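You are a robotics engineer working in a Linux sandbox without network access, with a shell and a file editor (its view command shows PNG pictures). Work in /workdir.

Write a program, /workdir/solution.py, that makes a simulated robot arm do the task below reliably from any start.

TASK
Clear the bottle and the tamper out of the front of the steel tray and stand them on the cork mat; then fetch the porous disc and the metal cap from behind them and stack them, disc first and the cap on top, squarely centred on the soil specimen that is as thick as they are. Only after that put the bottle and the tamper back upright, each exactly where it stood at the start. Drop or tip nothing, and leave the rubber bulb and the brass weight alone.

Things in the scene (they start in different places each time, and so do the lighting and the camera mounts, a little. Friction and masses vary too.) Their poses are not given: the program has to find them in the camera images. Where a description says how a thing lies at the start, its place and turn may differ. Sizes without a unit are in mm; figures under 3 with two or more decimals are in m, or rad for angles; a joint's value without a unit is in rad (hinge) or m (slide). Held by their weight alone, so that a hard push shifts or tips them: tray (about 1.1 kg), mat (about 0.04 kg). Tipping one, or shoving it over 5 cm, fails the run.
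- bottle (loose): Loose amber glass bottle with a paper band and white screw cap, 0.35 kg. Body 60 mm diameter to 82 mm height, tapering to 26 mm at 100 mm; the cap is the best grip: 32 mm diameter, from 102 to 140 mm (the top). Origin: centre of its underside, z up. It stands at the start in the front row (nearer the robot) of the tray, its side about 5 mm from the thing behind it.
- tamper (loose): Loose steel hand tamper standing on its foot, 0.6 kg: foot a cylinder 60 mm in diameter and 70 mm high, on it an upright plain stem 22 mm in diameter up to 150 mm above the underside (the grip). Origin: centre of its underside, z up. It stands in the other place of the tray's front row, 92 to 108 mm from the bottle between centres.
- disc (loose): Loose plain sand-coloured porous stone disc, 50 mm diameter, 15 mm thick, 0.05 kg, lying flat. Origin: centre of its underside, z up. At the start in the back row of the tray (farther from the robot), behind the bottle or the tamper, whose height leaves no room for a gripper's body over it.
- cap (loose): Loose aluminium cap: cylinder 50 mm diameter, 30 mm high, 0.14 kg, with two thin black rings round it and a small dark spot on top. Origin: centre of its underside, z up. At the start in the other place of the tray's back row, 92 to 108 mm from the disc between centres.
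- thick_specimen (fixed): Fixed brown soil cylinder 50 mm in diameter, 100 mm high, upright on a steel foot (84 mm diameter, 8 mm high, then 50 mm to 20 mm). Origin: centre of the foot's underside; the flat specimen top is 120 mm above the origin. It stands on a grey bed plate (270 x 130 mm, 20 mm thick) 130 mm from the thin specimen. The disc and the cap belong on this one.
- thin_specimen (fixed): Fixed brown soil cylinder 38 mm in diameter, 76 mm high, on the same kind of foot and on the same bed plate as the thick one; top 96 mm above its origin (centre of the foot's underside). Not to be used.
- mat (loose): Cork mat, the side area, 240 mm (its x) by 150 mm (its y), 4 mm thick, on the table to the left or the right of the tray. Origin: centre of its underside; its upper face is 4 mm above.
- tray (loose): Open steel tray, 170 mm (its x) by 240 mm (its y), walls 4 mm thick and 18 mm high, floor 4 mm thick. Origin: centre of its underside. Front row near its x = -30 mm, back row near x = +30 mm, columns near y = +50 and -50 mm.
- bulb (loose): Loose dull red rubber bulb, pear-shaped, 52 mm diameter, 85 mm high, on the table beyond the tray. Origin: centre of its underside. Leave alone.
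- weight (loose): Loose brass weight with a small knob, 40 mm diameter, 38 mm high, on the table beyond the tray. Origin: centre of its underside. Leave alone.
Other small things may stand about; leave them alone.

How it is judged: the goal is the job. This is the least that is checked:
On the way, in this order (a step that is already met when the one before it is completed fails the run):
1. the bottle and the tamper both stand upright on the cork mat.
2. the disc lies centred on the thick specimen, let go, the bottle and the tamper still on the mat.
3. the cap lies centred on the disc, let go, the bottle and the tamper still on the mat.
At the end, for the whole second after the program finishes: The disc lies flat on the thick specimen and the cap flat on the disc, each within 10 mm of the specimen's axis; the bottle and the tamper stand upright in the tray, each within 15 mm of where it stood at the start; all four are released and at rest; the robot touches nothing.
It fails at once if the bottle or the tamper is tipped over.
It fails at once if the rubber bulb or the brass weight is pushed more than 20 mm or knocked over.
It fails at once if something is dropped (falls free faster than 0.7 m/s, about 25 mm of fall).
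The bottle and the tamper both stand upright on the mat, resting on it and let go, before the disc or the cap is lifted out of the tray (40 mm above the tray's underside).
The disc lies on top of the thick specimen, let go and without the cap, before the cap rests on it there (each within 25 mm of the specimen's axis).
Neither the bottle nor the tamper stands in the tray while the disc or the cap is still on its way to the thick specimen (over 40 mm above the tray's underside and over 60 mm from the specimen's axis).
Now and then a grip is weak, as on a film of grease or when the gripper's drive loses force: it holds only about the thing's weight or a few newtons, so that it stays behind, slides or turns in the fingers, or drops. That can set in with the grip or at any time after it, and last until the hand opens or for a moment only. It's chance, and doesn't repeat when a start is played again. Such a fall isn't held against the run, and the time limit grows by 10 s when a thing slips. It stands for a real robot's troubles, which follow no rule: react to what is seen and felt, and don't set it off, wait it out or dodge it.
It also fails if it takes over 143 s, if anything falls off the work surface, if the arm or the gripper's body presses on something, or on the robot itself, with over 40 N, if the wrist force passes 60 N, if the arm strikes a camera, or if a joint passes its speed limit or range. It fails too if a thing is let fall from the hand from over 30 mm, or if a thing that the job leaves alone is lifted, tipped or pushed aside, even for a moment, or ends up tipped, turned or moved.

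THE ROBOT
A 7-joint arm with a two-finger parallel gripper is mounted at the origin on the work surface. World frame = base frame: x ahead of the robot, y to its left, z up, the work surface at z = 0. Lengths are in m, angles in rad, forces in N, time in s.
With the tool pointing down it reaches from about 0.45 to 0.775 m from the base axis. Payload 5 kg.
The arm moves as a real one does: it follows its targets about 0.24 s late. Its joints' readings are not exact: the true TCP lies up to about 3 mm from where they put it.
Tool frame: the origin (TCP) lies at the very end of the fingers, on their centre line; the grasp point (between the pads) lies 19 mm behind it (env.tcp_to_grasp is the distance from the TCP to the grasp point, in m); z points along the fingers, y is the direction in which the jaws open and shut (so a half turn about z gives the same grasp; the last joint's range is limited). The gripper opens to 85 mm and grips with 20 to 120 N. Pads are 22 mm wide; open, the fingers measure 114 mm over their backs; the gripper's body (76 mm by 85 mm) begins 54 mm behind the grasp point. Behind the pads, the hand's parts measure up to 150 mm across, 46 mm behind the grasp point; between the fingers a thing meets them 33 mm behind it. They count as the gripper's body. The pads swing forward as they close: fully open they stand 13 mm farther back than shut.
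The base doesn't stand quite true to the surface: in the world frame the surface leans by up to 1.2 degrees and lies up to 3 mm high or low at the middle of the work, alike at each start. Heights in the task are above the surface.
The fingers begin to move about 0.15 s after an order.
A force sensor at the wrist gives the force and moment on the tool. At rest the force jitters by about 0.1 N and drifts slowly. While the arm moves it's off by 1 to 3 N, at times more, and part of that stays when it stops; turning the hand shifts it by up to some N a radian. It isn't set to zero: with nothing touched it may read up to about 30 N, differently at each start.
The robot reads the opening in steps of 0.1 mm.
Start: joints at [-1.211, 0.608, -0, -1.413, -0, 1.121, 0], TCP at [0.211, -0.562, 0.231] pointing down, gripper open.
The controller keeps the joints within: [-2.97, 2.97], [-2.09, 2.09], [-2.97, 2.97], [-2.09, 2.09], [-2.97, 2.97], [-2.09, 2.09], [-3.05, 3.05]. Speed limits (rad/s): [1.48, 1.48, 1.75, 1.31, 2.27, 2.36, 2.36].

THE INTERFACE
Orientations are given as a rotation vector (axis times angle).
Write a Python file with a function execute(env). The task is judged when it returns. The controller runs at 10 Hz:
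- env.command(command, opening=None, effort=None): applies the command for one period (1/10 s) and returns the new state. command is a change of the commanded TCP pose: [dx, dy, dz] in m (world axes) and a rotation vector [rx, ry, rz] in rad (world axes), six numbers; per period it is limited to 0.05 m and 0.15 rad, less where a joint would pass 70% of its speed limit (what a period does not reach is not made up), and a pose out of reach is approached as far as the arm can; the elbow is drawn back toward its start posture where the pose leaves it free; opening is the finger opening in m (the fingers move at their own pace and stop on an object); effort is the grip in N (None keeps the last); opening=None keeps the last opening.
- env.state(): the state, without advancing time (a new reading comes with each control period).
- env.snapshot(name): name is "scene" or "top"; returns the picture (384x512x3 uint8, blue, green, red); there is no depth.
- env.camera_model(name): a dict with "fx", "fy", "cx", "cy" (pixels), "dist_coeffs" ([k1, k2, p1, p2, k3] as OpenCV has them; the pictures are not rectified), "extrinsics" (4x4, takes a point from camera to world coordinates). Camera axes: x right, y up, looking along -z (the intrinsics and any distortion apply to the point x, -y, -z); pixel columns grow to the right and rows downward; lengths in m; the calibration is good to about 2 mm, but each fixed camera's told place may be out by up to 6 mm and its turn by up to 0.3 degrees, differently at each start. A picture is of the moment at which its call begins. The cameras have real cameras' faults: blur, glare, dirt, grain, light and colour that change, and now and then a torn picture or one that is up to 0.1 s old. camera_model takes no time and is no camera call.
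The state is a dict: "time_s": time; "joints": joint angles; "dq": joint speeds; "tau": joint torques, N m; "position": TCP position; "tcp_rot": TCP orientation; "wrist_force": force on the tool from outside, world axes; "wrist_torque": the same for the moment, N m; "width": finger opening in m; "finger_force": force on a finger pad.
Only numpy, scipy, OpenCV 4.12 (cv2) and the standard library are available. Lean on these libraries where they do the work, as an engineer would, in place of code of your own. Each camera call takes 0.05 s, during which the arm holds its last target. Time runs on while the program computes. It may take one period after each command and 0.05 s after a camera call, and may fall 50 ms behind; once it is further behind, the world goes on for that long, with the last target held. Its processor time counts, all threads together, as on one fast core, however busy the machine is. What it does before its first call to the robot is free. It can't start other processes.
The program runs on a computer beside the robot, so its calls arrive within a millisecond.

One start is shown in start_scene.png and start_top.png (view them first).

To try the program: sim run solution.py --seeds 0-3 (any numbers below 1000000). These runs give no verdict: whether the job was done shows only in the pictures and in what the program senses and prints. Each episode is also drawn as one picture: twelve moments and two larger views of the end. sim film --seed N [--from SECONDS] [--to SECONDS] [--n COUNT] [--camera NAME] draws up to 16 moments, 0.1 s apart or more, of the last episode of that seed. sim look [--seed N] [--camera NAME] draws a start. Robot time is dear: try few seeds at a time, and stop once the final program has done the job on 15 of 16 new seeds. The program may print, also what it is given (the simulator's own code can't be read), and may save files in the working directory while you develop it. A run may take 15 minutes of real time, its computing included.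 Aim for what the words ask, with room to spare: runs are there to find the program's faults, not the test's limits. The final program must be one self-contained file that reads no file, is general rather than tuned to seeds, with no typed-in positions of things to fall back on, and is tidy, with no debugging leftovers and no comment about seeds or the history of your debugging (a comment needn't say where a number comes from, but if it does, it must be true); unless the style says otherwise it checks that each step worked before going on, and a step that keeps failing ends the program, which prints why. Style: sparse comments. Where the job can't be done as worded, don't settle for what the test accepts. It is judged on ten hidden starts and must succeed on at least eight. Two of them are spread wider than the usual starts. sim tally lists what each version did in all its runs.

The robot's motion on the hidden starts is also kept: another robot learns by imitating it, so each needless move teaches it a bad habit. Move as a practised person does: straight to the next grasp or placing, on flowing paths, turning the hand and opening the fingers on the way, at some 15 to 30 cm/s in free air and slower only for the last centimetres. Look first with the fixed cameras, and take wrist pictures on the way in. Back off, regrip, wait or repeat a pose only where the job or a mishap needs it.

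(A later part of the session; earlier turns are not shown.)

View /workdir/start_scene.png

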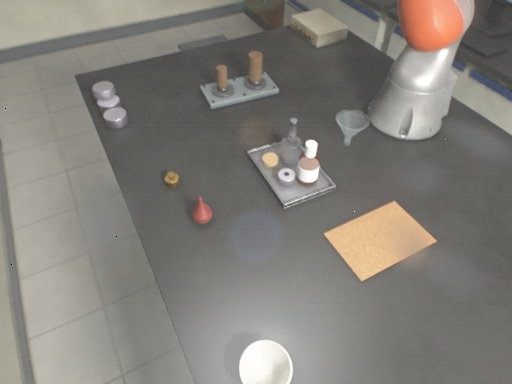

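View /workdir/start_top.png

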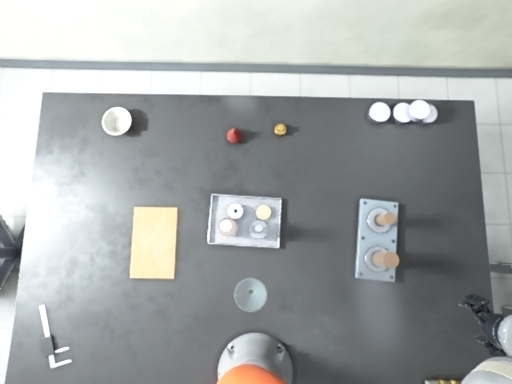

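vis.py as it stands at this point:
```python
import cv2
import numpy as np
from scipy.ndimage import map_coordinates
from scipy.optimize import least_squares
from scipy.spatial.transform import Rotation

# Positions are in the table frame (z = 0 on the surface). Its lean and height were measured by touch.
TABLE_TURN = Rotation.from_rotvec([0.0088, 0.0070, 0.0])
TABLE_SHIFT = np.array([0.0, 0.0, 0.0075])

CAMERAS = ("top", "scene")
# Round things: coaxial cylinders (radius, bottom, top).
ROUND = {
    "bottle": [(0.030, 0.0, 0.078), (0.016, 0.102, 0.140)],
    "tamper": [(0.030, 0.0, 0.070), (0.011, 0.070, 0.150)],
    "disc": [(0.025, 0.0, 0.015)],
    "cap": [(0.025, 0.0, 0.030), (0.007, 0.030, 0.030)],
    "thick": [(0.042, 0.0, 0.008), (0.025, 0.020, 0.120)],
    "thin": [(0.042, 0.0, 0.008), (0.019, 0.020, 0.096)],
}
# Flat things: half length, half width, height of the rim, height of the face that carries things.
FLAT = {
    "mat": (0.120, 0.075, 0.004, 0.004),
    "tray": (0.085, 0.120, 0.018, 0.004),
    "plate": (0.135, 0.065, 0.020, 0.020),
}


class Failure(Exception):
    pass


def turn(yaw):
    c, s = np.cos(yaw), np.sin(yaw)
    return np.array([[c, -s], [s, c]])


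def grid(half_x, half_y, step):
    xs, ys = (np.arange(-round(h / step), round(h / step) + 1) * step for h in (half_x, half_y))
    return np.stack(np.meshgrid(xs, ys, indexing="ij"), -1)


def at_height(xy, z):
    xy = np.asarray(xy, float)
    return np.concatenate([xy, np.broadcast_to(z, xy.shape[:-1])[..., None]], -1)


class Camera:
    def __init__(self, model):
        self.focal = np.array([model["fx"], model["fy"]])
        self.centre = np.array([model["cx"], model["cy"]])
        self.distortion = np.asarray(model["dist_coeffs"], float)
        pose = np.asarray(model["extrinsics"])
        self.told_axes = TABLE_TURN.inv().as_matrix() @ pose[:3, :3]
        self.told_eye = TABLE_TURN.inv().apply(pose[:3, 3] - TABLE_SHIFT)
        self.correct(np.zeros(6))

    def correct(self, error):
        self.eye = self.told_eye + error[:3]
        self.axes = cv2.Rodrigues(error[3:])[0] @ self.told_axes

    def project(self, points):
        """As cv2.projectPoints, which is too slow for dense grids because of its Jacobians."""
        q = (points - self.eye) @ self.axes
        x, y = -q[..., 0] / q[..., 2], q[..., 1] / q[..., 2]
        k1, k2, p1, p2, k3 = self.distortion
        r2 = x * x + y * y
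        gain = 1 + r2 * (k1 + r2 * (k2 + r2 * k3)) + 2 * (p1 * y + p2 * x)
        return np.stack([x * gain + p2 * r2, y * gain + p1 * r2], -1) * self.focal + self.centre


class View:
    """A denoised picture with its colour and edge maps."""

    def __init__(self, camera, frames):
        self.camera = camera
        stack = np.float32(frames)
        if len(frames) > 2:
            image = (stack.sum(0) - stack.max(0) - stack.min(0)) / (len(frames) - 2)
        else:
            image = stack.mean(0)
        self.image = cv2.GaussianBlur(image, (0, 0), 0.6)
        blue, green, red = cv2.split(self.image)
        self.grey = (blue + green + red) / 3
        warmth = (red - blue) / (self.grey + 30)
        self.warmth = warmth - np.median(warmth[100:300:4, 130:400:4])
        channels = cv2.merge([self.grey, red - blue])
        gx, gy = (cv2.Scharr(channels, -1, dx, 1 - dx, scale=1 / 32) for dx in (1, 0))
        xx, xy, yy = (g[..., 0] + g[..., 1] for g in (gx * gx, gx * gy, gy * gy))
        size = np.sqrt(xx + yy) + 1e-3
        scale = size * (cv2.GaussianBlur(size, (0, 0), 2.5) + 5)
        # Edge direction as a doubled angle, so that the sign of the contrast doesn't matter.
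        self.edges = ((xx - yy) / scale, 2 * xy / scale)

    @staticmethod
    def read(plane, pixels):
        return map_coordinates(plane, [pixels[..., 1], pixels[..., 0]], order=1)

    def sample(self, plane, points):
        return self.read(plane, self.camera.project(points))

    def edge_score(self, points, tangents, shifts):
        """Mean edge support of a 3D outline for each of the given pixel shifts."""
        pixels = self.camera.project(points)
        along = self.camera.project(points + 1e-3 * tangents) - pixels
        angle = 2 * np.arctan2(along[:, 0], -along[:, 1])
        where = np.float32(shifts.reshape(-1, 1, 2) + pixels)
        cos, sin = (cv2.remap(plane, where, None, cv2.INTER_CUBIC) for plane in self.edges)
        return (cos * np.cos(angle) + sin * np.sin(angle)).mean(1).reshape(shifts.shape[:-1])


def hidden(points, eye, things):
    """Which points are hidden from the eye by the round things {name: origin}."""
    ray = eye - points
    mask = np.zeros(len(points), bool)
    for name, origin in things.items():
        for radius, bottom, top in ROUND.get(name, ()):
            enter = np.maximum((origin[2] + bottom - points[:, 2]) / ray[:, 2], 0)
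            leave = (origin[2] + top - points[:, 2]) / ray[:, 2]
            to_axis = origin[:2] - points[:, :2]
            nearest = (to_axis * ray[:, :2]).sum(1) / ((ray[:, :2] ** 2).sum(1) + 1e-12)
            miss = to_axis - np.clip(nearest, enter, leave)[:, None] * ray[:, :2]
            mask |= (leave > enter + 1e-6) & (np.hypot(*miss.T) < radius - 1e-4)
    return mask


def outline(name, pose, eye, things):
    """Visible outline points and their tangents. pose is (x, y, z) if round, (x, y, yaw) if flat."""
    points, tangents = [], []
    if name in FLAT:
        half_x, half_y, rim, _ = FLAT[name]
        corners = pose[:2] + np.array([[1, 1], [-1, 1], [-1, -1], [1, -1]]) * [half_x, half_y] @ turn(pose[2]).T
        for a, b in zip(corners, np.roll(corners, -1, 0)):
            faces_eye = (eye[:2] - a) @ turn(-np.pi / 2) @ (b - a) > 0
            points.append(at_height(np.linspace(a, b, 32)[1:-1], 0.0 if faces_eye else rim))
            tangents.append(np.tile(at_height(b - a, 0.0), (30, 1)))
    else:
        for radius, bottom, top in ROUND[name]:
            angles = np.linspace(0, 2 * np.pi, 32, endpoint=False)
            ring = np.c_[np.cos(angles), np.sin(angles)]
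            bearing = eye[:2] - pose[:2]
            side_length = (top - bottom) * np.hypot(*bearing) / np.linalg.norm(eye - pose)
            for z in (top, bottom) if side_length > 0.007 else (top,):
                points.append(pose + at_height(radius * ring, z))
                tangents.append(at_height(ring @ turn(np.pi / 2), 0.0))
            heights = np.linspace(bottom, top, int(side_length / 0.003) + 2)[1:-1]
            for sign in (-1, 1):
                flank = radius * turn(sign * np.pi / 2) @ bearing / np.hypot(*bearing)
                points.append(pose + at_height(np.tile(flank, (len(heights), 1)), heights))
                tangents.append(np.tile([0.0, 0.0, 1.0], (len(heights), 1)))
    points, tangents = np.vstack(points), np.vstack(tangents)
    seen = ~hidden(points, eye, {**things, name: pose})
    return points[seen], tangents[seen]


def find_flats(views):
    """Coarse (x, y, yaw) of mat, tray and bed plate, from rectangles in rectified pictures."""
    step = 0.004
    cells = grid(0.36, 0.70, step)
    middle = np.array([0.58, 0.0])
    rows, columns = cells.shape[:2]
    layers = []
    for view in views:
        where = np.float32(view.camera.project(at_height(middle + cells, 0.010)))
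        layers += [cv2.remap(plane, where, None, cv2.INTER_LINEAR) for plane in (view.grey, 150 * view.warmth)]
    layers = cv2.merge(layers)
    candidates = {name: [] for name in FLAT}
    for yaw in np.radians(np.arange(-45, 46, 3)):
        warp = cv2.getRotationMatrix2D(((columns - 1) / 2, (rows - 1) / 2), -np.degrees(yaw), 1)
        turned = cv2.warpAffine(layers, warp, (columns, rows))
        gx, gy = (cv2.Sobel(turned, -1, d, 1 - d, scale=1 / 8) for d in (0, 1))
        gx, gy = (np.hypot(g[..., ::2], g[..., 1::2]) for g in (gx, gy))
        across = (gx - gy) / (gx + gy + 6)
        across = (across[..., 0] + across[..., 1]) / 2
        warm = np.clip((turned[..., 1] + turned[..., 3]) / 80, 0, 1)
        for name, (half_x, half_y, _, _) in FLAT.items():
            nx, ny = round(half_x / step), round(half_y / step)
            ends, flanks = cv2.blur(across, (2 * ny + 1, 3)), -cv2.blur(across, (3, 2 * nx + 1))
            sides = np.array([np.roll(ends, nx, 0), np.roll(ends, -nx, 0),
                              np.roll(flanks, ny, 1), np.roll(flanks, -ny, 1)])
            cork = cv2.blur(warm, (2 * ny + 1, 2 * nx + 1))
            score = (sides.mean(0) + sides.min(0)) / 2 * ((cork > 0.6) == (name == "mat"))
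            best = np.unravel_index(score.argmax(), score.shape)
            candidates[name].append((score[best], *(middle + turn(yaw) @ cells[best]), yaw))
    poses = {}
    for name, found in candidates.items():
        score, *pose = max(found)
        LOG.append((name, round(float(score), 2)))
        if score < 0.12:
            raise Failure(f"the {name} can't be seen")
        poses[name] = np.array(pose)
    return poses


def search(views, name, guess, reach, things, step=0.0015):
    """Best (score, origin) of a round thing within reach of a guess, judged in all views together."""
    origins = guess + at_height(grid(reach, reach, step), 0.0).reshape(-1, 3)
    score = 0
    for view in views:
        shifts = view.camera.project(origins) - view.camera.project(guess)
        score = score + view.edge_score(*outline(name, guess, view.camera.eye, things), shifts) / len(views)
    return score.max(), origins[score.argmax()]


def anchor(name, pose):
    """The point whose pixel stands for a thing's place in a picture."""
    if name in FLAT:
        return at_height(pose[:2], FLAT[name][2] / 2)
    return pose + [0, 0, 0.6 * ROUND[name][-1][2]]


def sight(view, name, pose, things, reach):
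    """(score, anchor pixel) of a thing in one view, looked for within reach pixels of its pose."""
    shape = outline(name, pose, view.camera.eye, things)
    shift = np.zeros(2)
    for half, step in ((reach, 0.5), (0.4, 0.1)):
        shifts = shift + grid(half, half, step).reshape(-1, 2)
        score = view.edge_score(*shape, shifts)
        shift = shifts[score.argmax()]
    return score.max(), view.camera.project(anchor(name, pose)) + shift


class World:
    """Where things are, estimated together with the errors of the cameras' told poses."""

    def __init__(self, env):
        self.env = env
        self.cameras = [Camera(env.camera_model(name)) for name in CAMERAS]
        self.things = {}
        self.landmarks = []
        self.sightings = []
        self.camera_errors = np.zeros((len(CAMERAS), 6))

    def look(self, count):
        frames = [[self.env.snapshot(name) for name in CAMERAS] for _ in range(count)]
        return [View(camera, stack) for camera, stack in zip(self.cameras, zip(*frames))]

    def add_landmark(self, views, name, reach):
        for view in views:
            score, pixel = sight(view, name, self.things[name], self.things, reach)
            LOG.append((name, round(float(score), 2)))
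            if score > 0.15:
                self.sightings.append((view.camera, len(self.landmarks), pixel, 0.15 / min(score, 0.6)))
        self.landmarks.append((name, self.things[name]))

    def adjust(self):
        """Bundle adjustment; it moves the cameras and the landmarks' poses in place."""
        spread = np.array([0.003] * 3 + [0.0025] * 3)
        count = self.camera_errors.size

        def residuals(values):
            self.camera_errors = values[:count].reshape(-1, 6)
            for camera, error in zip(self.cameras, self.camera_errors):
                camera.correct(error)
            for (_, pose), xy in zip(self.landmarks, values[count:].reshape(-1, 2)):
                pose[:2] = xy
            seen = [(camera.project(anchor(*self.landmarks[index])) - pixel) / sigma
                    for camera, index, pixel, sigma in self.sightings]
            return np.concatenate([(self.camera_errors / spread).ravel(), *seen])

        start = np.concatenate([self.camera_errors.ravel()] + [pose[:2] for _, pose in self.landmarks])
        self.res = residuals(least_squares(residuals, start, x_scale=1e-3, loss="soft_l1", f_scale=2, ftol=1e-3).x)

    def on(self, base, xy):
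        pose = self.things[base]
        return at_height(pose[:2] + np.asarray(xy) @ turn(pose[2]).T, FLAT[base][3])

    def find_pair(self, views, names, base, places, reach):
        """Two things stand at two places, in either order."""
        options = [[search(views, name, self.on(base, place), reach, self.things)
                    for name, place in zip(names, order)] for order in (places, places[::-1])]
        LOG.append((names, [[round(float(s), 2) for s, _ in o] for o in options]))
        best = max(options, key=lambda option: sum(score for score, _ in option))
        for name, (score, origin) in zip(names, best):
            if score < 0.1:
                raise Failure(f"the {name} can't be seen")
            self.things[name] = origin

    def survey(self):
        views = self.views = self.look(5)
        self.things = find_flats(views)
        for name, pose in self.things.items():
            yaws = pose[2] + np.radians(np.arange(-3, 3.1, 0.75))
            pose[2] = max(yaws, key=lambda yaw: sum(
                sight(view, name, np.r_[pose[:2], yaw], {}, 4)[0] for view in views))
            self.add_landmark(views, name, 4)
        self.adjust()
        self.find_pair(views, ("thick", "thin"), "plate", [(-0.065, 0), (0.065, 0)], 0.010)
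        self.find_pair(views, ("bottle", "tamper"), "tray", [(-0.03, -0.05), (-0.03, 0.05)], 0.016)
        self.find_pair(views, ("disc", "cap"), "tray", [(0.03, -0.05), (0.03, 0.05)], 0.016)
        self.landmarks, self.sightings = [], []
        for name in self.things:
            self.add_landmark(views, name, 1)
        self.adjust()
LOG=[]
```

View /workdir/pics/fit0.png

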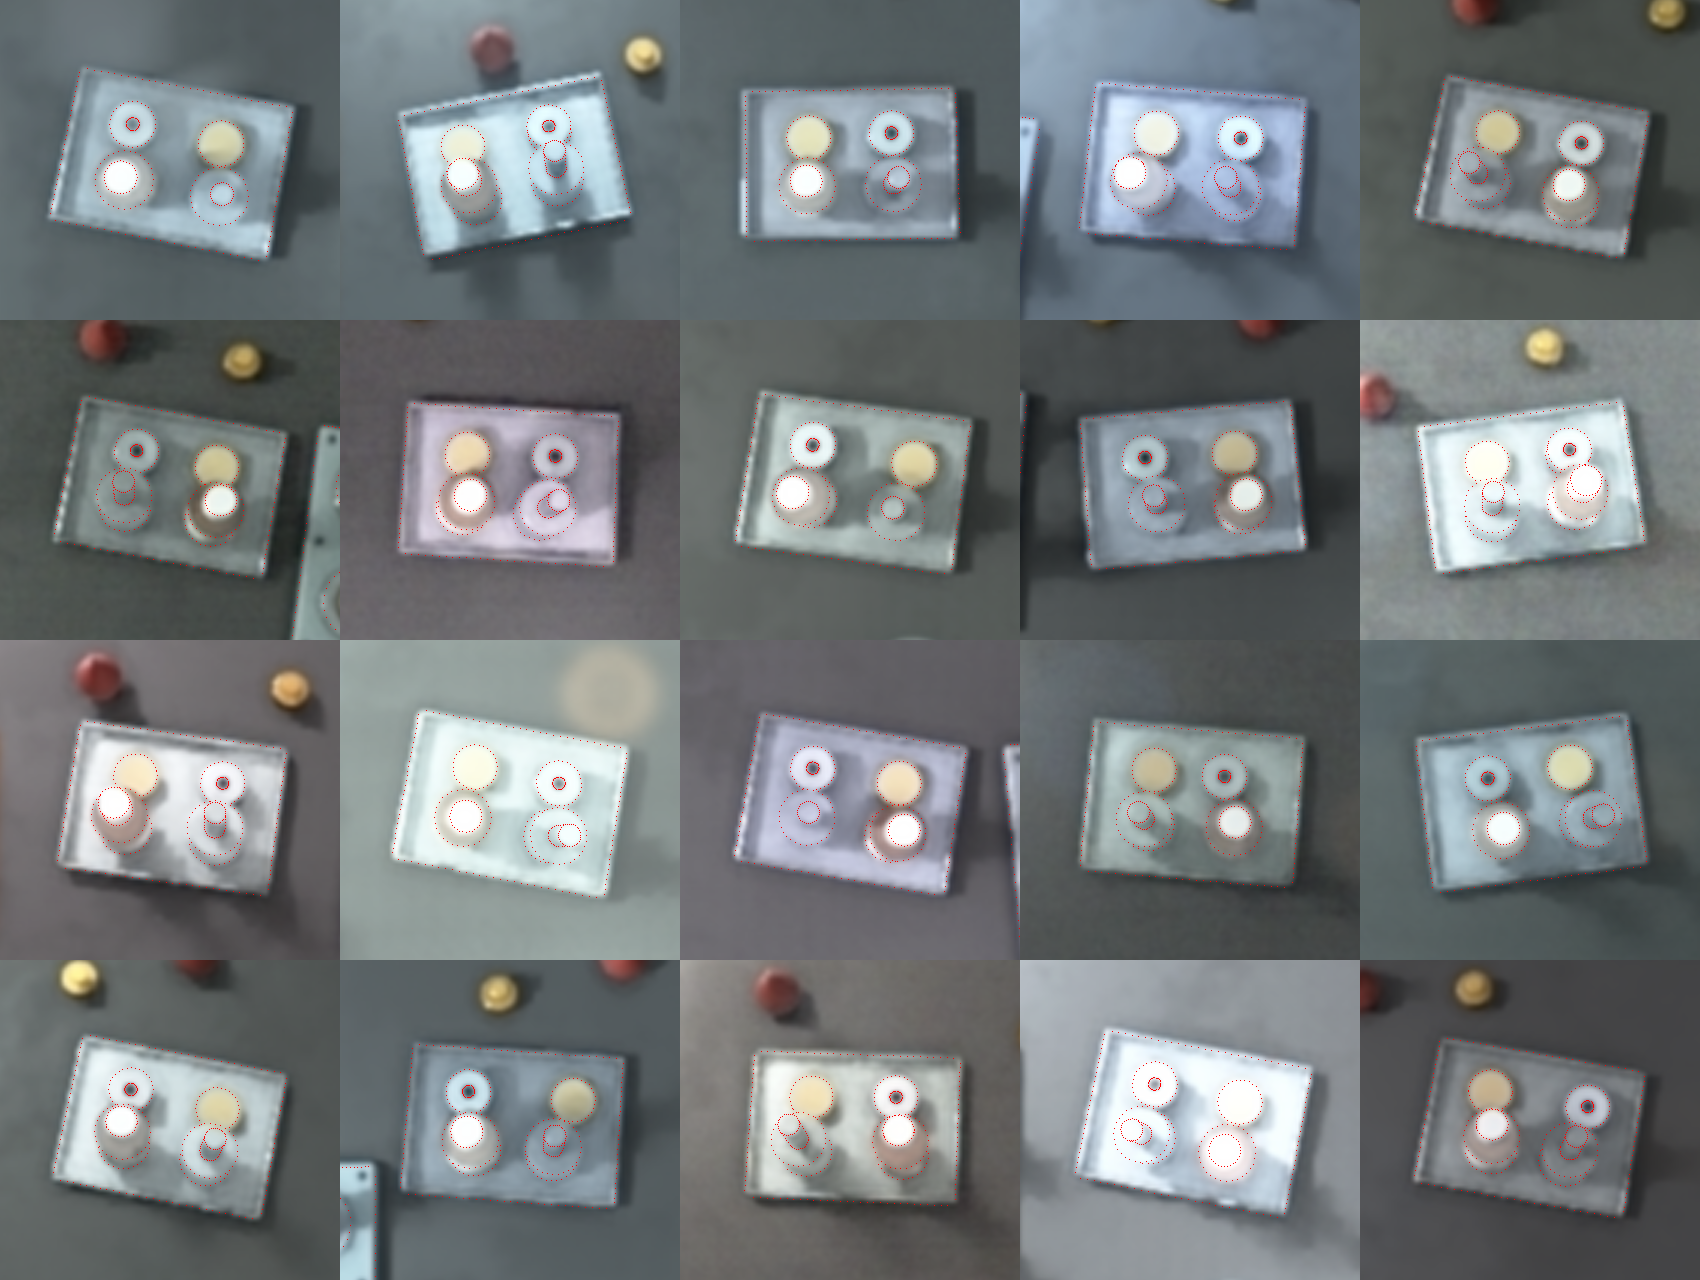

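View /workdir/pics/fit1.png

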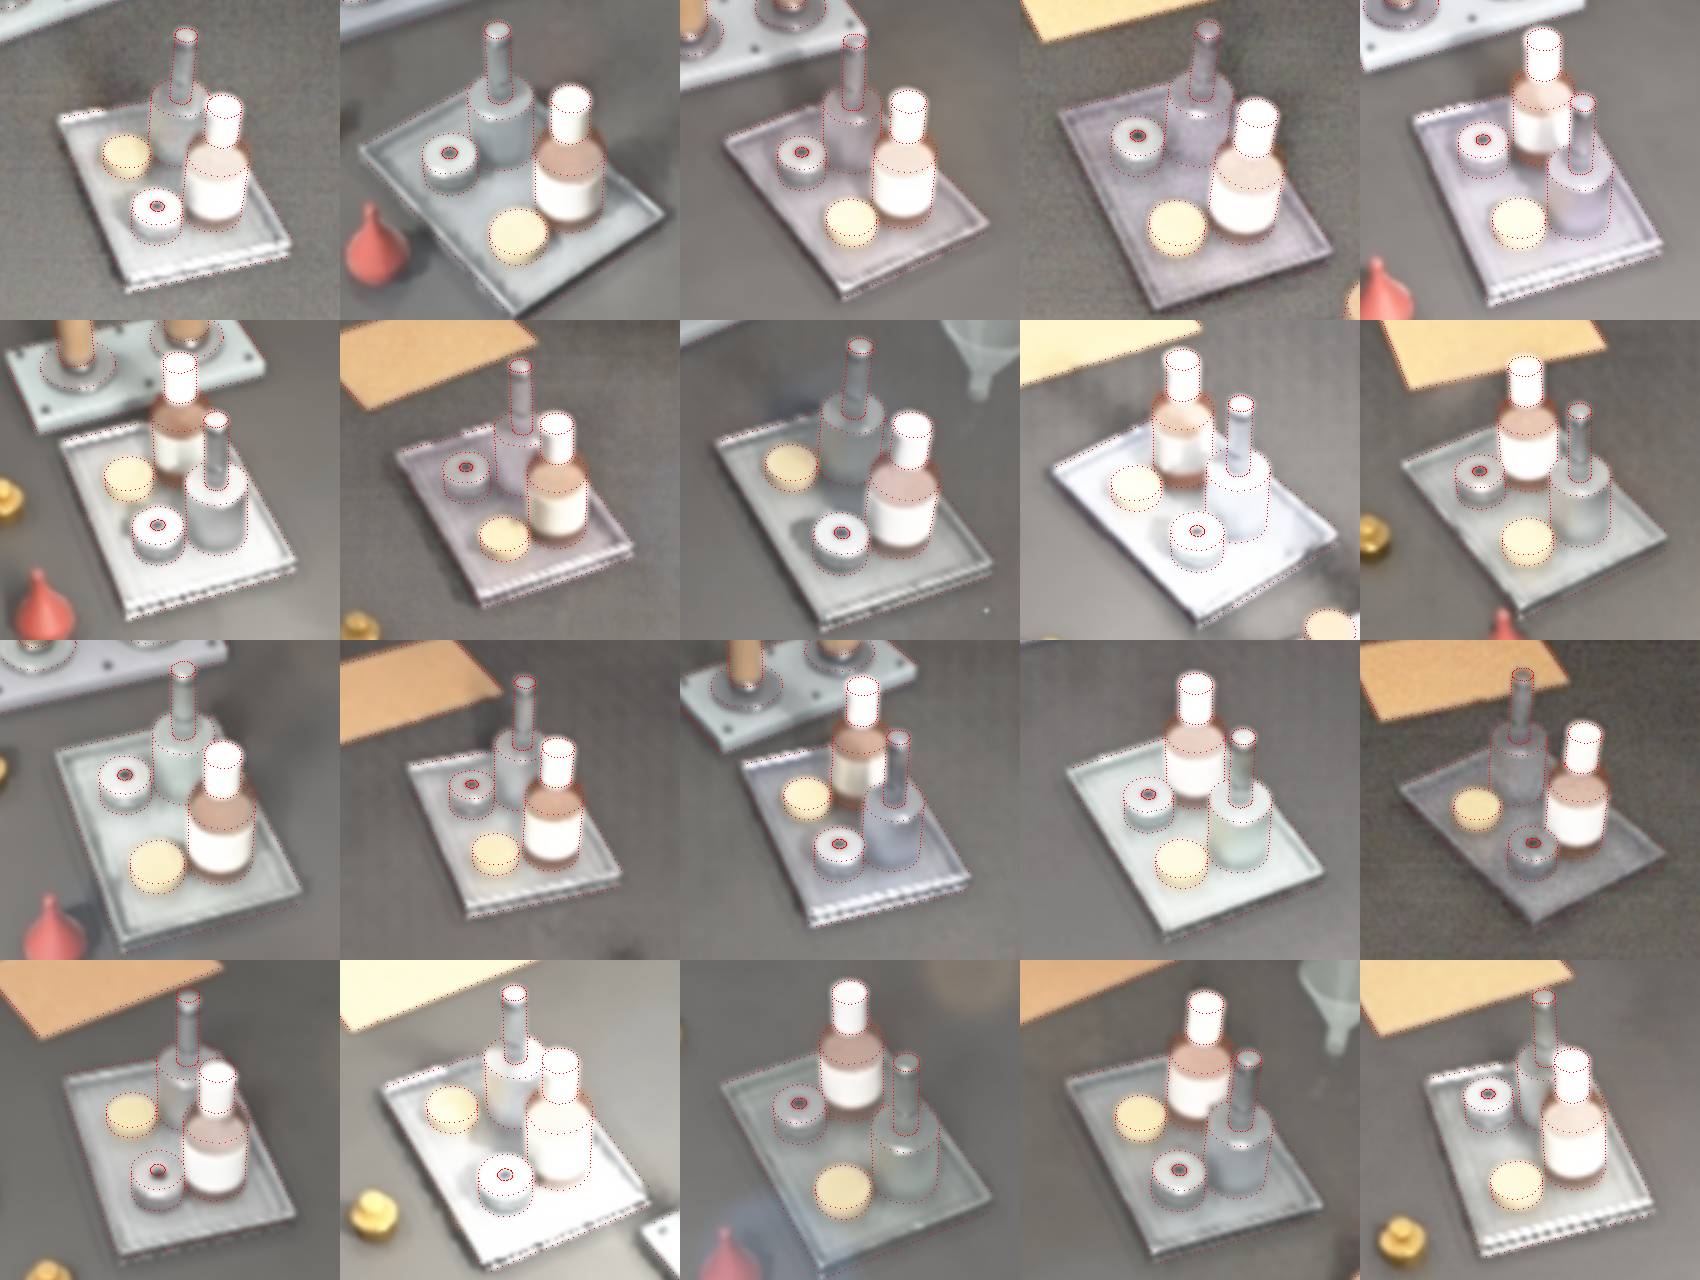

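```bash
cd /workdir; python3 - <<'E'
s=open('vis.py').read()
import re
s=re.sub(r'\n *LOG.append.*','',s).replace('LOG=[]\n','')
s=s.replace("0.0075])","0.0081])").replace("0.016)\n","0.024)\n").replace("(0.065, 0)], 0.010","(0.065, 0)], 0.012")
s=s.replace("[0.003] * 3 + [0.0025] * 3","[0.0025] * 3 + [0.002] * 3")
s=s.replace("""                self.sightings.append((view.camera, len(self.landmarks), pixel, 0.15 / min(score, 0.6)))""",
"""                sigma = (0.4 if name in ("tray", "plate") else 0.15) / min(score, 0.6)
                self.sightings.append((view.camera, len(self.landmarks), pixel, sigma))""")
open('vis.py','w').write(s)
E
cat > mot0.py <<'E'

PERIOD = 0.1
GRIP = {"bottle": (0.032, 0.122), "tamper": (0.022, 0.125), "disc": (0.050, 0.020), "cap": (0.050, 0.023)}
def rounded(corners, radii):
    pieces = [corners[:1]]
    u = np.linspace(0, 1, 25)[:, None]
    for before, corner, after, (a, b) in zip(corners, corners[1:], corners[2:], radii):
        start, end = (corner + (p - corner) * r / max(np.linalg.norm(p - corner), r, 1e-9) for p, r in ((before, a), (after, b)))
        pieces.append((1 - u) ** 2 * start + 2 * u * (1 - u) * corner + u ** 2 * end)
    return np.vstack(pieces + [corners[-1:]])
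def timed(path, speed, accel, last):
    s = np.r_[0, np.cumsum(np.linalg.norm(np.diff(path, axis=0), axis=1))]
    arc, ds = np.linspace(0, s[-1], max(int(s[-1] / 0.001), 5), retstep=True)
    path = np.column_stack([np.interp(arc, s, c) for c in path.T])
    bend = np.linalg.norm(np.gradient(np.gradient(path, ds, axis=0), ds, axis=0), axis=1)
    from scipy.ndimage import uniform_filter1d
    limit = np.minimum(speed, np.sqrt(1.2 / (uniform_filter1d(bend,9) + 1e-6)))
    limit = np.minimum(limit, last + 4 * (arc[-1] - arc))
    limit[0] = 0
    v = np.sqrt((limit ** 2 + 2 * accel * abs(arc - arc[:, None])).min(1))
    t = np.r_[0, np.cumsum(2 * ds / (v[1:] + v[:-1]))]
    ticks = np.linspace(0, t[-1], int(np.ceil(t[-1] / PERIOD)) + 1)[1:]
    return np.column_stack([np.interp(ticks, t, c) for c in path.T])
def execute(env):
    np.set_printoptions(precision=1,suppress=True,linewidth=200)
    w=World(env); w.survey(); T=w.things
    s=env.state(); P=s['position'].copy(); R=Rotation.from_rotvec(s['tcp_rot'])
    def where(s): return TABLE_TURN.inv().apply(s['position']-TABLE_SHIFT)+[0,0,.0187]
    p=where(s); x=R.apply([1,0,0]); yaw=np.arctan2(x[1],x[0])
    def step(q,y=None,**k):
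        nonlocal P,R,p,yaw
        p=np.array(q); yaw=yaw if y is None else y
        Q=TABLE_TURN.apply(p-[0,0,.0187])+TABLE_SHIFT; S=TABLE_TURN*Rotation.from_euler('xz',[np.pi,yaw])
        s=env.command(np.r_[Q-P,(S*R.inv()).as_rotvec()],**k); P,R=Q,S; return s
    def go(q,h,y,r,**k):
        d=np.linalg.norm(q[:2]-p[:2]); b=min(d/2,.06)
        pts=timed(rounded(np.array([p,[*p[:2],h],[*q[:2],h],q]),[(r,b),(b,r)]),.28,.7,.012)
        y0,p0=yaw,p
        for a in pts: step(a,y0+(y-y0)*np.linalg.norm(a[:2]-p0[:2])/d,**k)
    side=np.sign(T['mat'][1]-T['tray'][1]); a,b=sorted(('bottle','tamper'),key=lambda n:-side*T[n][1])
    sg=np.sign(T['mat'][0]-T[b][0])
    plan=[(a,w.on('mat',[.055*sg,0])),(b,w.on('mat',[-.055*sg,0])),('disc',T['thick']+[0,0,.12]),('cap',T['thick']+[0,0,.135]),(b,T[b].copy()),(a,T[a].copy())]
    last=None
    for n,g in plan:
        wd,h=GRIP[n]
        go(T[n]+[0,0,h],.245,T['tray'][2],.03,opening=wd+.02,effort=25)
        step(p,opening=0.); V=w.look(2)
        if last: print('  seen',last,[((search([v],last,T[last],.012,T,.0005)[1]-T[last])[:2]*1e3,round(float(search([v],last,T[last],.012,T,.001)[0]),2)) for v in V])
        for i in range(3): s=step(p)
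        print(n,'t',s['time_s'],'w',s['width'],s['finger_force'])
        go(g+[0,0,h+.003],g[2]+h+.045,yaw,.02)
        f0=env.state()['wrist_force'][2]; o=[]
        for i in range(20):
            s=step(p-[0,0,.0005]); o.append(((where(s)[2]-g[2]-h)*1e3,s['wrist_force'][2]-f0))
            if o[-1][1]>PRESS: break
        print(np.array(o).T)
        step([*p[:2],where(s)[2]],opening=wd+.02)
        for i in range(2): step(p)
        T[n]=g; last=n
    for a in timed(np.array([p,p+[0,0,.08]]),.25,.7,.05): step(a)
PRESS=35
E
cat > wrap.py <<'E'

_execute=execute
def execute(env):
    import pickle,time,os
    log=[];pics=[]
    class W:
        tcp_to_grasp=env.tcp_to_grasp
        def camera_model(s,n): return env.camera_model(n)
        def state(s): return env.state()
        def snapshot(s,n):
            st=env.state(); im=env.snapshot(n); pics.append((n,st,im)); return im
        def command(s,c,opening=None,effort=None):
            st=env.command(c,opening=opening,effort=effort); log.append((np.array(c),opening,st)); return st
    tag='%05d'%(abs(env.camera_model('top')['extrinsics'][0,3])*1e8%1e5); print('log',tag)
    try: _execute(W())
    finally: pickle.dump(dict(log=log,pics=pics,cam={n:env.camera_model(n) for n in('top','scene')}),open('logs/%s.pkl'%tag,'wb'))
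E
mkdir -p logs; cat vis.py mot0.py wrap.py > dev.py; sim run dev.py --seeds 2-3
```

```text
seed 2: ran (50.09 s, 0.39 s of it while the program computed)
  peaks (forces smoothed over 0.04 s; joint_speed as a share of its limit): {'wrist_N': 59.44, 'joint_speed': 0.45}
  printed:
    log 57381
    tamper t 5.2917 w 0.02132 25.996375679969788
    [[ 5.7  3.9  2.8  2.   1.4  1.2  1.1  1.   0.9]
     [ 0.3  0.7  0.3  0.3  0.2 13.3 22.8 31.1 40.1]]
      seen tamper [(array([-1.,  5.]), 0.67), (array([-1.5,  3. ]), 1.28)]
    bottle t 12.2917 w 0.0312 24.526733458042145
    [[ 5.9  4.2  3.   2.3  1.6  1.1  0.8  0.7  0.6]
     [ 0.   0.2  0.3  0.1  0.5  2.2 13.8 24.3 35.3]]
      seen bottle [(array([0.5, 5.5]), 0.93), (array([-0.5,  4.5]), 0.96)]
    disc t 20.0917 w 0.048776 23.942500054836273
    [[ 6.   4.3  3.2  2.4  1.7  1.2  0.7  0.1 -0.4 -0.9 -1.4 -1.9 -2.2 -2.3 -2.4]
     [-0.   0.6  0.5  0.2  0.6  0.7  0.9  0.5  0.8  0.9  0.7  1.  15.8 32.5 49.5]]
      seen disc [(array([-2.5,  6. ]), 0.68), (array([-12.,  12.]), 0.12)]
    cap t 27.9917 w 0.049088 23.86074274778366
    [[ 6.1  4.3  3.1  2.3  1.7  1.1  0.6  0.1 -0.4 -0.9 -1.4 -1.9 -2.4 -2.9 -3.4 -3.9 -4.4 -4.9 -5.4 -5.9]
     [ 0.4  0.4  0.6  0.7  0.6  0.5  0.5  0.1  0.7  0.6  0.4  0.3  0.4  0.2  0.5  0.3  0.7  0.7  0.6  0.6]]
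      seen cap [(array([0.5, 6. ]), 1.13), (array([ -4.5, -12. ]), 0.35)]
    bottle t 37.1917 w 0.0312 24.614346027374268
    [[ 5.9  4.2  3.1  2.3  1.6  1.1  0.6  0.5  0.4  0.3]
     [ 0.1 -0.4 -0.  -0.2  0.1  0.2  9.3 21.3 33.2 45.6]]
      seen bottle [(array([1., 5.]), 1.04), (array([2.5, 5. ]), 0.81)]
    tamper t 44.6917 w 0.02132 26.448239386081696
    [[ 5.8  4.   2.9  2.1  1.5  0.9  0.4  0.3  0.2  0.1]
     [ 0.1 -0.2 -0.1 -0.4 -0.2  0.2  7.4 20.4 33.3 46.4]]
seed 3: stopped at 34.03 s: the force at the wrist passed 60 N (34.03 s, 0.41 s of it while the program computed)
  peaks (forces smoothed over 0.04 s; joint_speed as a share of its limit): {'wrist_N': 60.46, 'joint_speed': 0.39}
  printed:
    log 60949
    bottle t 5.1083 w 0.0312 24.1043883562088
    [[ 6.   4.2  3.1  2.3  1.7  1.1  0.9  0.8]
     [-0.5 -0.3 -0.4  0.2  0.5  6.3 21.7 36.2]]
      seen bottle [(array([-1. ,  0.5]), 0.92), (array([-1.5,  0.5]), 0.93)]
    tamper t 12.0083 w 0.02132 26.672154664993286
    [[ 5.9  4.1  2.9  2.1  1.5  1.2  1.1  1. ]
     [-0.1  0.1 -0.   0.3  0.3 12.6 24.4 35.8]]
      seen tamper [(array([-3. ,  0.5]), 0.79), (array([-2. ,  0.5]), 1.12)]
    disc t 19.2083 w 0.04888 23.359316289424896
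    [[ 6.1  4.3  3.2  2.4  1.7  1.2  1.   0.9  0.7  0.6]
     [ 0.3  0.6  0.8  0.8  0.6  2.4 13.7 22.9 32.3 41.4]]
      seen disc [(array([ 1.5, -2. ]), 1.03), (array([ 0.5, -4.5]), 1.2)]
    cap t 26.8083 w 0.049088 23.352527618408203
    [[ 6.1  4.3  3.1  2.3  1.7  1.1  0.9  0.9  0.7  0.6]
     [-0.7 -0.7 -0.3 -0.4  0.   1.6 13.2 22.3 31.3 40.3]]
seed 2 drawn, picture: /workdir/pics/film_28_2.png
seed 3 drawn, picture: /workdir/pics/film_28_3.png
2 run
```

```bash
cd /workdir; cat > lg.py <<'E'
import pickle,sys,numpy as np
np.set_printoptions(precision=2,suppress=True,linewidth=200)
d=pickle.load(open(f'logs/{sys.argv[1]}.pkl','rb'))
for c,o,s in d['log']:
    if float(sys.argv[2])<=s['time_s']<=float(sys.argv[3]): print('%.2f'%s['time_s'],(s['position']*1e3).round(1),o,'w%.1f ff%.1f'%(s['width']*1e3,s['finger_force']),s['wrist_force'].round(1),s['wrist_torque'])
E
python3 lg.py 57381 4.6 8.2; python3 lg.py 57381 19.4 25; sim film --seed 2 --from 19.5 --to 34.5 --n 16
```

View /workdir/pics/film_28_2.png

```text
4.69 [585.5  34.8 120.7] 0.041999999999999996 w42.0 ff0.0 [ -0.4  -5.4 -19.2] [ 0.32 -0.09  0.01]
4.79 [585.5  34.8 117.8] 0.0 w42.0 ff0.0 [ -0.   -4.7 -20. ] [ 0.32 -0.08  0.02]
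5.09 [585.7  34.8 115.3] None w21.3 ff25.5 [-3.2 -5.1 -3.6] [0.35 0.57 0.02]
5.19 [585.7  34.9 115.3] None w21.3 ff25.8 [-3.9 -5.2 -0.2] [0.35 0.77 0.02]
5.29 [585.7  34.8 115.3] None w21.3 ff26.0 [-4.5 -5.2  1.6] [0.33 0.87 0.03]
5.39 [585.7  34.8 115.3] None w21.3 ff25.7 [-3.7 -5.2 -4.3] [0.35 0.67 0.03]
5.49 [585.4  34.8 116. ] None w21.3 ff24.7 [ -0.8  -4.7 -27.2] [ 0.33 -0.1   0.01]
5.59 [585.2  34.7 120.2] None w21.3 ff24.7 [ -1.2  -4.3 -27.3] [ 0.33 -0.1   0.01]
5.69 [585.5  35.  128.6] None w21.3 ff24.7 [ -0.4  -5.6 -26.6] [ 0.23 -0.08  0.01]
5.79 [586.4  38.1 138.5] None w21.3 ff24.8 [ -0.8  -6.2 -26.1] [ 0.13 -0.07  0.01]
5.89 [588.5  47.  147. ] None w21.3 ff24.8 [ -0.6  -7.8 -25.1] [ 0.11 -0.07  0.02]
5.99 [592.   62.7 153. ] None w21.3 ff24.8 [ -1.   -6.3 -25.5] [ 0.17 -0.07  0.01]
6.09 [596.5  83.6 156.6] None w21.3 ff24.8 [ -1.7  -6.2 -25.4] [ 0.24 -0.09  0.02]
6.19 [601.6 107.5 158.5] None w21.3 ff24.8 [ -1.1  -5.6 -25.6] [ 0.28 -0.1   0.02]
6.29 [606.8 132.8 159.4] None w21.3 ff24.8 [ -0.2  -5.5 -25.8] [ 0.3  -0.1   0.02]
6.39 [612.2 158.9 160. ] None w21.3 ff24.8 [ -0.9  -4.8 -27.3] [ 0.32 -0.1   0.01]
6.49 [617.7 185.3 160.4] None w21.3 ff24.8 [ -0.1  -5.2 -25.5] [ 0.33 -0.11  0.01]
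6.59 [623.1 211.9 160.7] None w21.3 ff24.8 [ -0.6  -5.6 -26.3] [ 0.33 -0.1   0.01]
6.69 [628.5 238.2 160.4] None w21.3 ff24.8 [ -0.3  -4.4 -26.8] [ 0.39 -0.12  0.01]
6.79 [633.2 262.4 158.6] None w21.3 ff24.8 [  0.7  -2.8 -25.4] [ 0.49 -0.15  0.01]
6.89 [636.6 281.8 154.3] None w21.3 ff24.8 [  0.3  -3.2 -24.2] [ 0.55 -0.16  0.01]
6.99 [638.5 294.2 147.6] None w21.3 ff24.8 [ -0.2  -4.  -25.4] [ 0.5  -0.13  0.  ]
7.09 [639.3 300.7 140.2] None w21.3 ff24.8 [ -0.5  -4.2 -26.2] [ 0.41 -0.12  0.01]
7.19 [639.7 303.9 133.8] None w21.3 ff24.8 [ -0.3  -4.5 -26.1] [ 0.37 -0.12  0.  ]
7.29 [639.9 305.4 128.8] None w21.3 ff24.8 [ -0.9  -5.2 -25.8] [ 0.35 -0.11  0.01]
7.39 [640.  306.1 125. ] None w21.3 ff24.8 [ -0.8  -4.6 -26.3] [ 0.33 -0.11  0.01]
7.49 [640.  306.4 122.3] None w21.3 ff24.8 [ -0.6  -4.8 -26.1] [ 0.32 -0.12  0.01]
7.59 [640.  306.5 120.6] None w21.3 ff24.8 [ -0.6  -5.  -25.6] [ 0.32 -0.11  0.02]
7.69 [640.  306.6 119.4] None w21.3 ff24.8 [ -0.9  -5.1 -26. ] [ 0.33 -0.11  0.01]
7.79 [640.  306.6 118.7] None w21.3 ff24.8 [ -0.8  -4.7 -26.1] [ 0.33 -0.12  0.01]
7.89 [640.  306.6 118. ] None w21.3 ff24.8 [ -0.6  -5.3 -26.1] [ 0.32 -0.11  0.01]
7.99 [640.2 306.7 117.9] None w21.3 ff26.0 [ -2.6  -6.7 -13. ] [-0.03  0.37  0.03]
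8.09 [640.3 306.7 117.8] None w21.3 ff26.8 [-4.  -7.5 -3.6] [-0.26  0.77  0.03]
8.19 [640.4 306.8 117.6] None w21.3 ff27.7 [-5.  -8.5  4.8] [-0.48  1.15  0.04]
19.49 [629.4 -69.1  14.7] 0.07 w70.0 ff0.0 [ -0.5  -5.  -20.4] [ 0.32 -0.08  0.02]
19.59 [629.3 -69.1  11.7] 0.0 w70.0 ff0.0 [ -1.2  -5.2 -20.1] [ 0.32 -0.09  0.01]
19.89 [629.6 -69.1   9.2] None w48.8 ff23.6 [-3.9 -4.8 -2.5] [0.42 0.66 0.02]
19.99 [629.7 -69.1   9.1] None w48.8 ff23.8 [-4.1 -4.6  0.5] [0.43 0.78 0.01]
20.09 [629.7 -69.1   9.1] None w48.8 ff23.9 [-4.5 -4.6  1.8] [0.44 0.84 0.02]
20.19 [629.7 -69.1   9.1] None w48.8 ff23.7 [-3.4 -4.7 -3.1] [0.4  0.62 0.02]
20.29 [629.4 -69.1   9.9] None w48.7 ff25.9 [ -0.8  -5.3 -21.3] [ 0.32 -0.09  0.01]
20.39 [629.3 -69.1  14.1] None w48.7 ff25.9 [ -0.4  -4.7 -21.8] [ 0.32 -0.09  0.01]
20.49 [629.4 -69.2  23.3] None w49.6 ff6.4 [ -0.6  -4.1 -21.7] [ 0.32 -0.09  0.01]
20.59 [629.7 -69.3  38. ] None w47.3 ff28.0 [ -0.5  -4.6 -22.5] [ 0.32 -0.09  0.01]
20.69 [630.1 -69.6  58. ] None w32.3 ff0.0 [  0.5  -4.1 -21.7] [ 0.33 -0.09  0.01]
20.79 [630.6 -69.8  81.5] None w16.3 ff0.0 [ -0.5  -3.7 -20.2] [ 0.33 -0.09  0.01]
20.89 [631.  -70.  106.4] None w0.9 ff0.0 [ -0.6  -5.9 -19.7] [ 0.33 -0.09  0.  ]
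20.99 [631.2 -70.2 130.1] None w0.0 ff0.0 [ -0.3  -5.  -19.1] [ 0.33 -0.1   0.  ]
21.09 [630.7 -70.9 150.3] None w0.0 ff0.0 [  0.4  -4.  -18.7] [ 0.36 -0.12  0.02]
21.19 [627.4 -74.3 165.7] None w0.0 ff0.0 [ -0.5  -3.6 -18.7] [ 0.39 -0.14  0.  ]
21.29 [620.  -82.2 176.4] None w0.0 ff0.0 [  0.7  -3.1 -18.7] [ 0.39 -0.14  0.01]
21.39 [608.2 -95.1 183. ] None w0.0 ff0.0 [  0.3  -4.1 -19.5] [ 0.37 -0.12  0.02]
21.49 [ 593.1 -111.4  186.4] None w0.0 ff0.0 [  0.3  -5.1 -20. ] [ 0.35 -0.11  0.01]
21.59 [ 576.2 -129.4  188. ] None w0.0 ff0.0 [ -1.   -5.7 -19.6] [ 0.33 -0.1   0.02]
21.69 [ 558.4 -148.3  188.8] None w0.0 ff0.0 [ -1.3  -5.3 -18.4] [ 0.33 -0.09  0.02]
21.79 [ 540.2 -167.5  189. ] None w0.0 ff0.0 [ -0.8  -5.5 -20.1] [ 0.32 -0.09  0.  ]
21.89 [ 522.1 -186.4  188.5] None w0.0 ff0.0 [  0.3  -6.7 -18. ] [ 0.3  -0.07  0.01]
21.99 [ 505.5 -203.5  186.3] None w0.0 ff0.0 [ -0.3  -6.6 -19.4] [ 0.27 -0.04  0.02]
22.09 [ 492.3 -216.8  181.6] None w0.0 ff0.0 [ -0.9  -6.7 -18.6] [ 0.26 -0.03  0.01]
22.19 [ 484.  -224.8  174.7] None w0.0 ff0.0 [ -1.4  -5.6 -19.2] [ 0.28 -0.04  0.01]
22.29 [ 479.5 -228.9  167.5] None w0.0 ff0.0 [ -1.1  -5.4 -19.7] [ 0.3  -0.06  0.01]
22.39 [ 477.3 -230.9  161.2] None w0.0 ff0.0 [ -0.1  -5.8 -19.5] [ 0.32 -0.07  0.02]
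22.49 [ 476.2 -231.7  156.3] None w0.0 ff0.0 [ -0.9  -5.1 -19.9] [ 0.32 -0.09  0.01]
22.59 [ 475.7 -232.1  152.6] None w0.0 ff0.0 [ -0.5  -5.7 -19.9] [ 0.32 -0.09  0.01]
22.69 [ 475.5 -232.2  150. ] None w0.0 ff0.0 [ -0.4  -5.1 -20. ] [ 0.31 -0.09  0.01]
22.79 [ 475.4 -232.3  148.3] None w0.0 ff0.0 [ -0.9  -5.3 -19.3] [ 0.32 -0.09  0.01]
22.89 [ 475.3 -232.3  147.2] None w0.0 ff0.0 [ -0.7  -5.3 -19.4] [ 0.32 -0.09  0.01]
22.99 [ 475.3 -232.3  146.4] None w0.0 ff0.0 [ -0.7  -4.9 -19.7] [ 0.32 -0.09  0.01]
23.09 [ 475.3 -232.3  145.8] None w0.0 ff0.0 [ -0.5  -4.9 -19.4] [ 0.32 -0.09  0.01]
23.19 [ 475.3 -232.3  145.2] None w0.0 ff0.0 [ -0.6  -5.1 -19.3] [ 0.32 -0.09  0.01]
23.29 [ 475.3 -232.3  144.7] None w0.0 ff0.0 [ -0.8  -5.  -19. ] [ 0.31 -0.09  0.01]
23.39 [ 475.3 -232.3  144.2] None w0.0 ff0.0 [ -0.6  -4.7 -19.4] [ 0.31 -0.09  0.01]
23.49 [ 475.3 -232.3  143.7] None w0.0 ff0.0 [ -0.8  -5.3 -19.1] [ 0.32 -0.09  0.01]
23.59 [ 475.3 -232.3  143.2] None w0.0 ff0.0 [ -0.3  -5.  -19. ] [ 0.31 -0.09  0.01]
23.69 [ 475.3 -232.3  142.7] None w0.0 ff0.0 [ -0.9  -5.1 -19.2] [ 0.32 -0.09  0.01]
23.79 [ 475.3 -232.3  142.2] None w0.0 ff0.0 [ -0.9  -4.9 -18.9] [ 0.32 -0.09  0.  ]
23.89 [ 475.3 -232.3  141.9] None w0.0 ff7.5 [-4.  -3.7 -4.1] [0.69 0.68 0.02]
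23.99 [ 475.3 -232.3  141.7] None w0.0 ff15.9 [-8.5 -1.6 12.6] [1.14 1.65 0.01]
24.09 [ 475.3 -232.3  141.6] None w0.0 ff24.2 [-12.8   0.6  29.6] [1.59 2.63 0.02]
24.19 [ 475.4 -232.4  141.6] 0.07 w0.0 ff29.4 [-15.5   1.6  39.9] [1.9  3.28 0.02]
24.29 [ 475.5 -232.6  141.7] None w5.3 ff21.5 [-7.  -7.  23.4] [-0.04  1.4   0.03]
24.39 [ 475.9 -233.2  141.9] None w20.6 ff6.4 [ -1.3 -14.7  -6.6] [-1.54  0.11  0.01]
24.49 [ 475.3 -232.4  141.5] 0.07 w35.8 ff0.0 [ -0.4  -4.9 -19.7] [ 0.34 -0.09  0.01]
24.59 [ 475.2 -232.3  142.9] 0.07 w50.6 ff0.0 [ -0.1  -5.1 -20.2] [ 0.32 -0.09  0.02]
24.69 [ 475.2 -232.3  147.8] 0.07 w65.3 ff0.0 [ -0.8  -5.7 -21.3] [ 0.33 -0.09  0.01]
24.79 [ 475.4 -232.4  157.6] 0.07 w70.0 ff0.0 [ -0.4  -5.2 -21.5] [ 0.33 -0.09  0.01]
24.89 [ 475.8 -232.5  172.6] 0.07 w70.0 ff0.0 [  0.   -4.7 -20.4] [ 0.31 -0.08  0.02]
24.99 [ 477.  -231.5  189.4] 0.07 w70.0 ff0.0 [ -1.1  -4.6 -19.8] [ 0.27 -0.05  0.01]
picture: /workdir/pics/part_0_2.png
```

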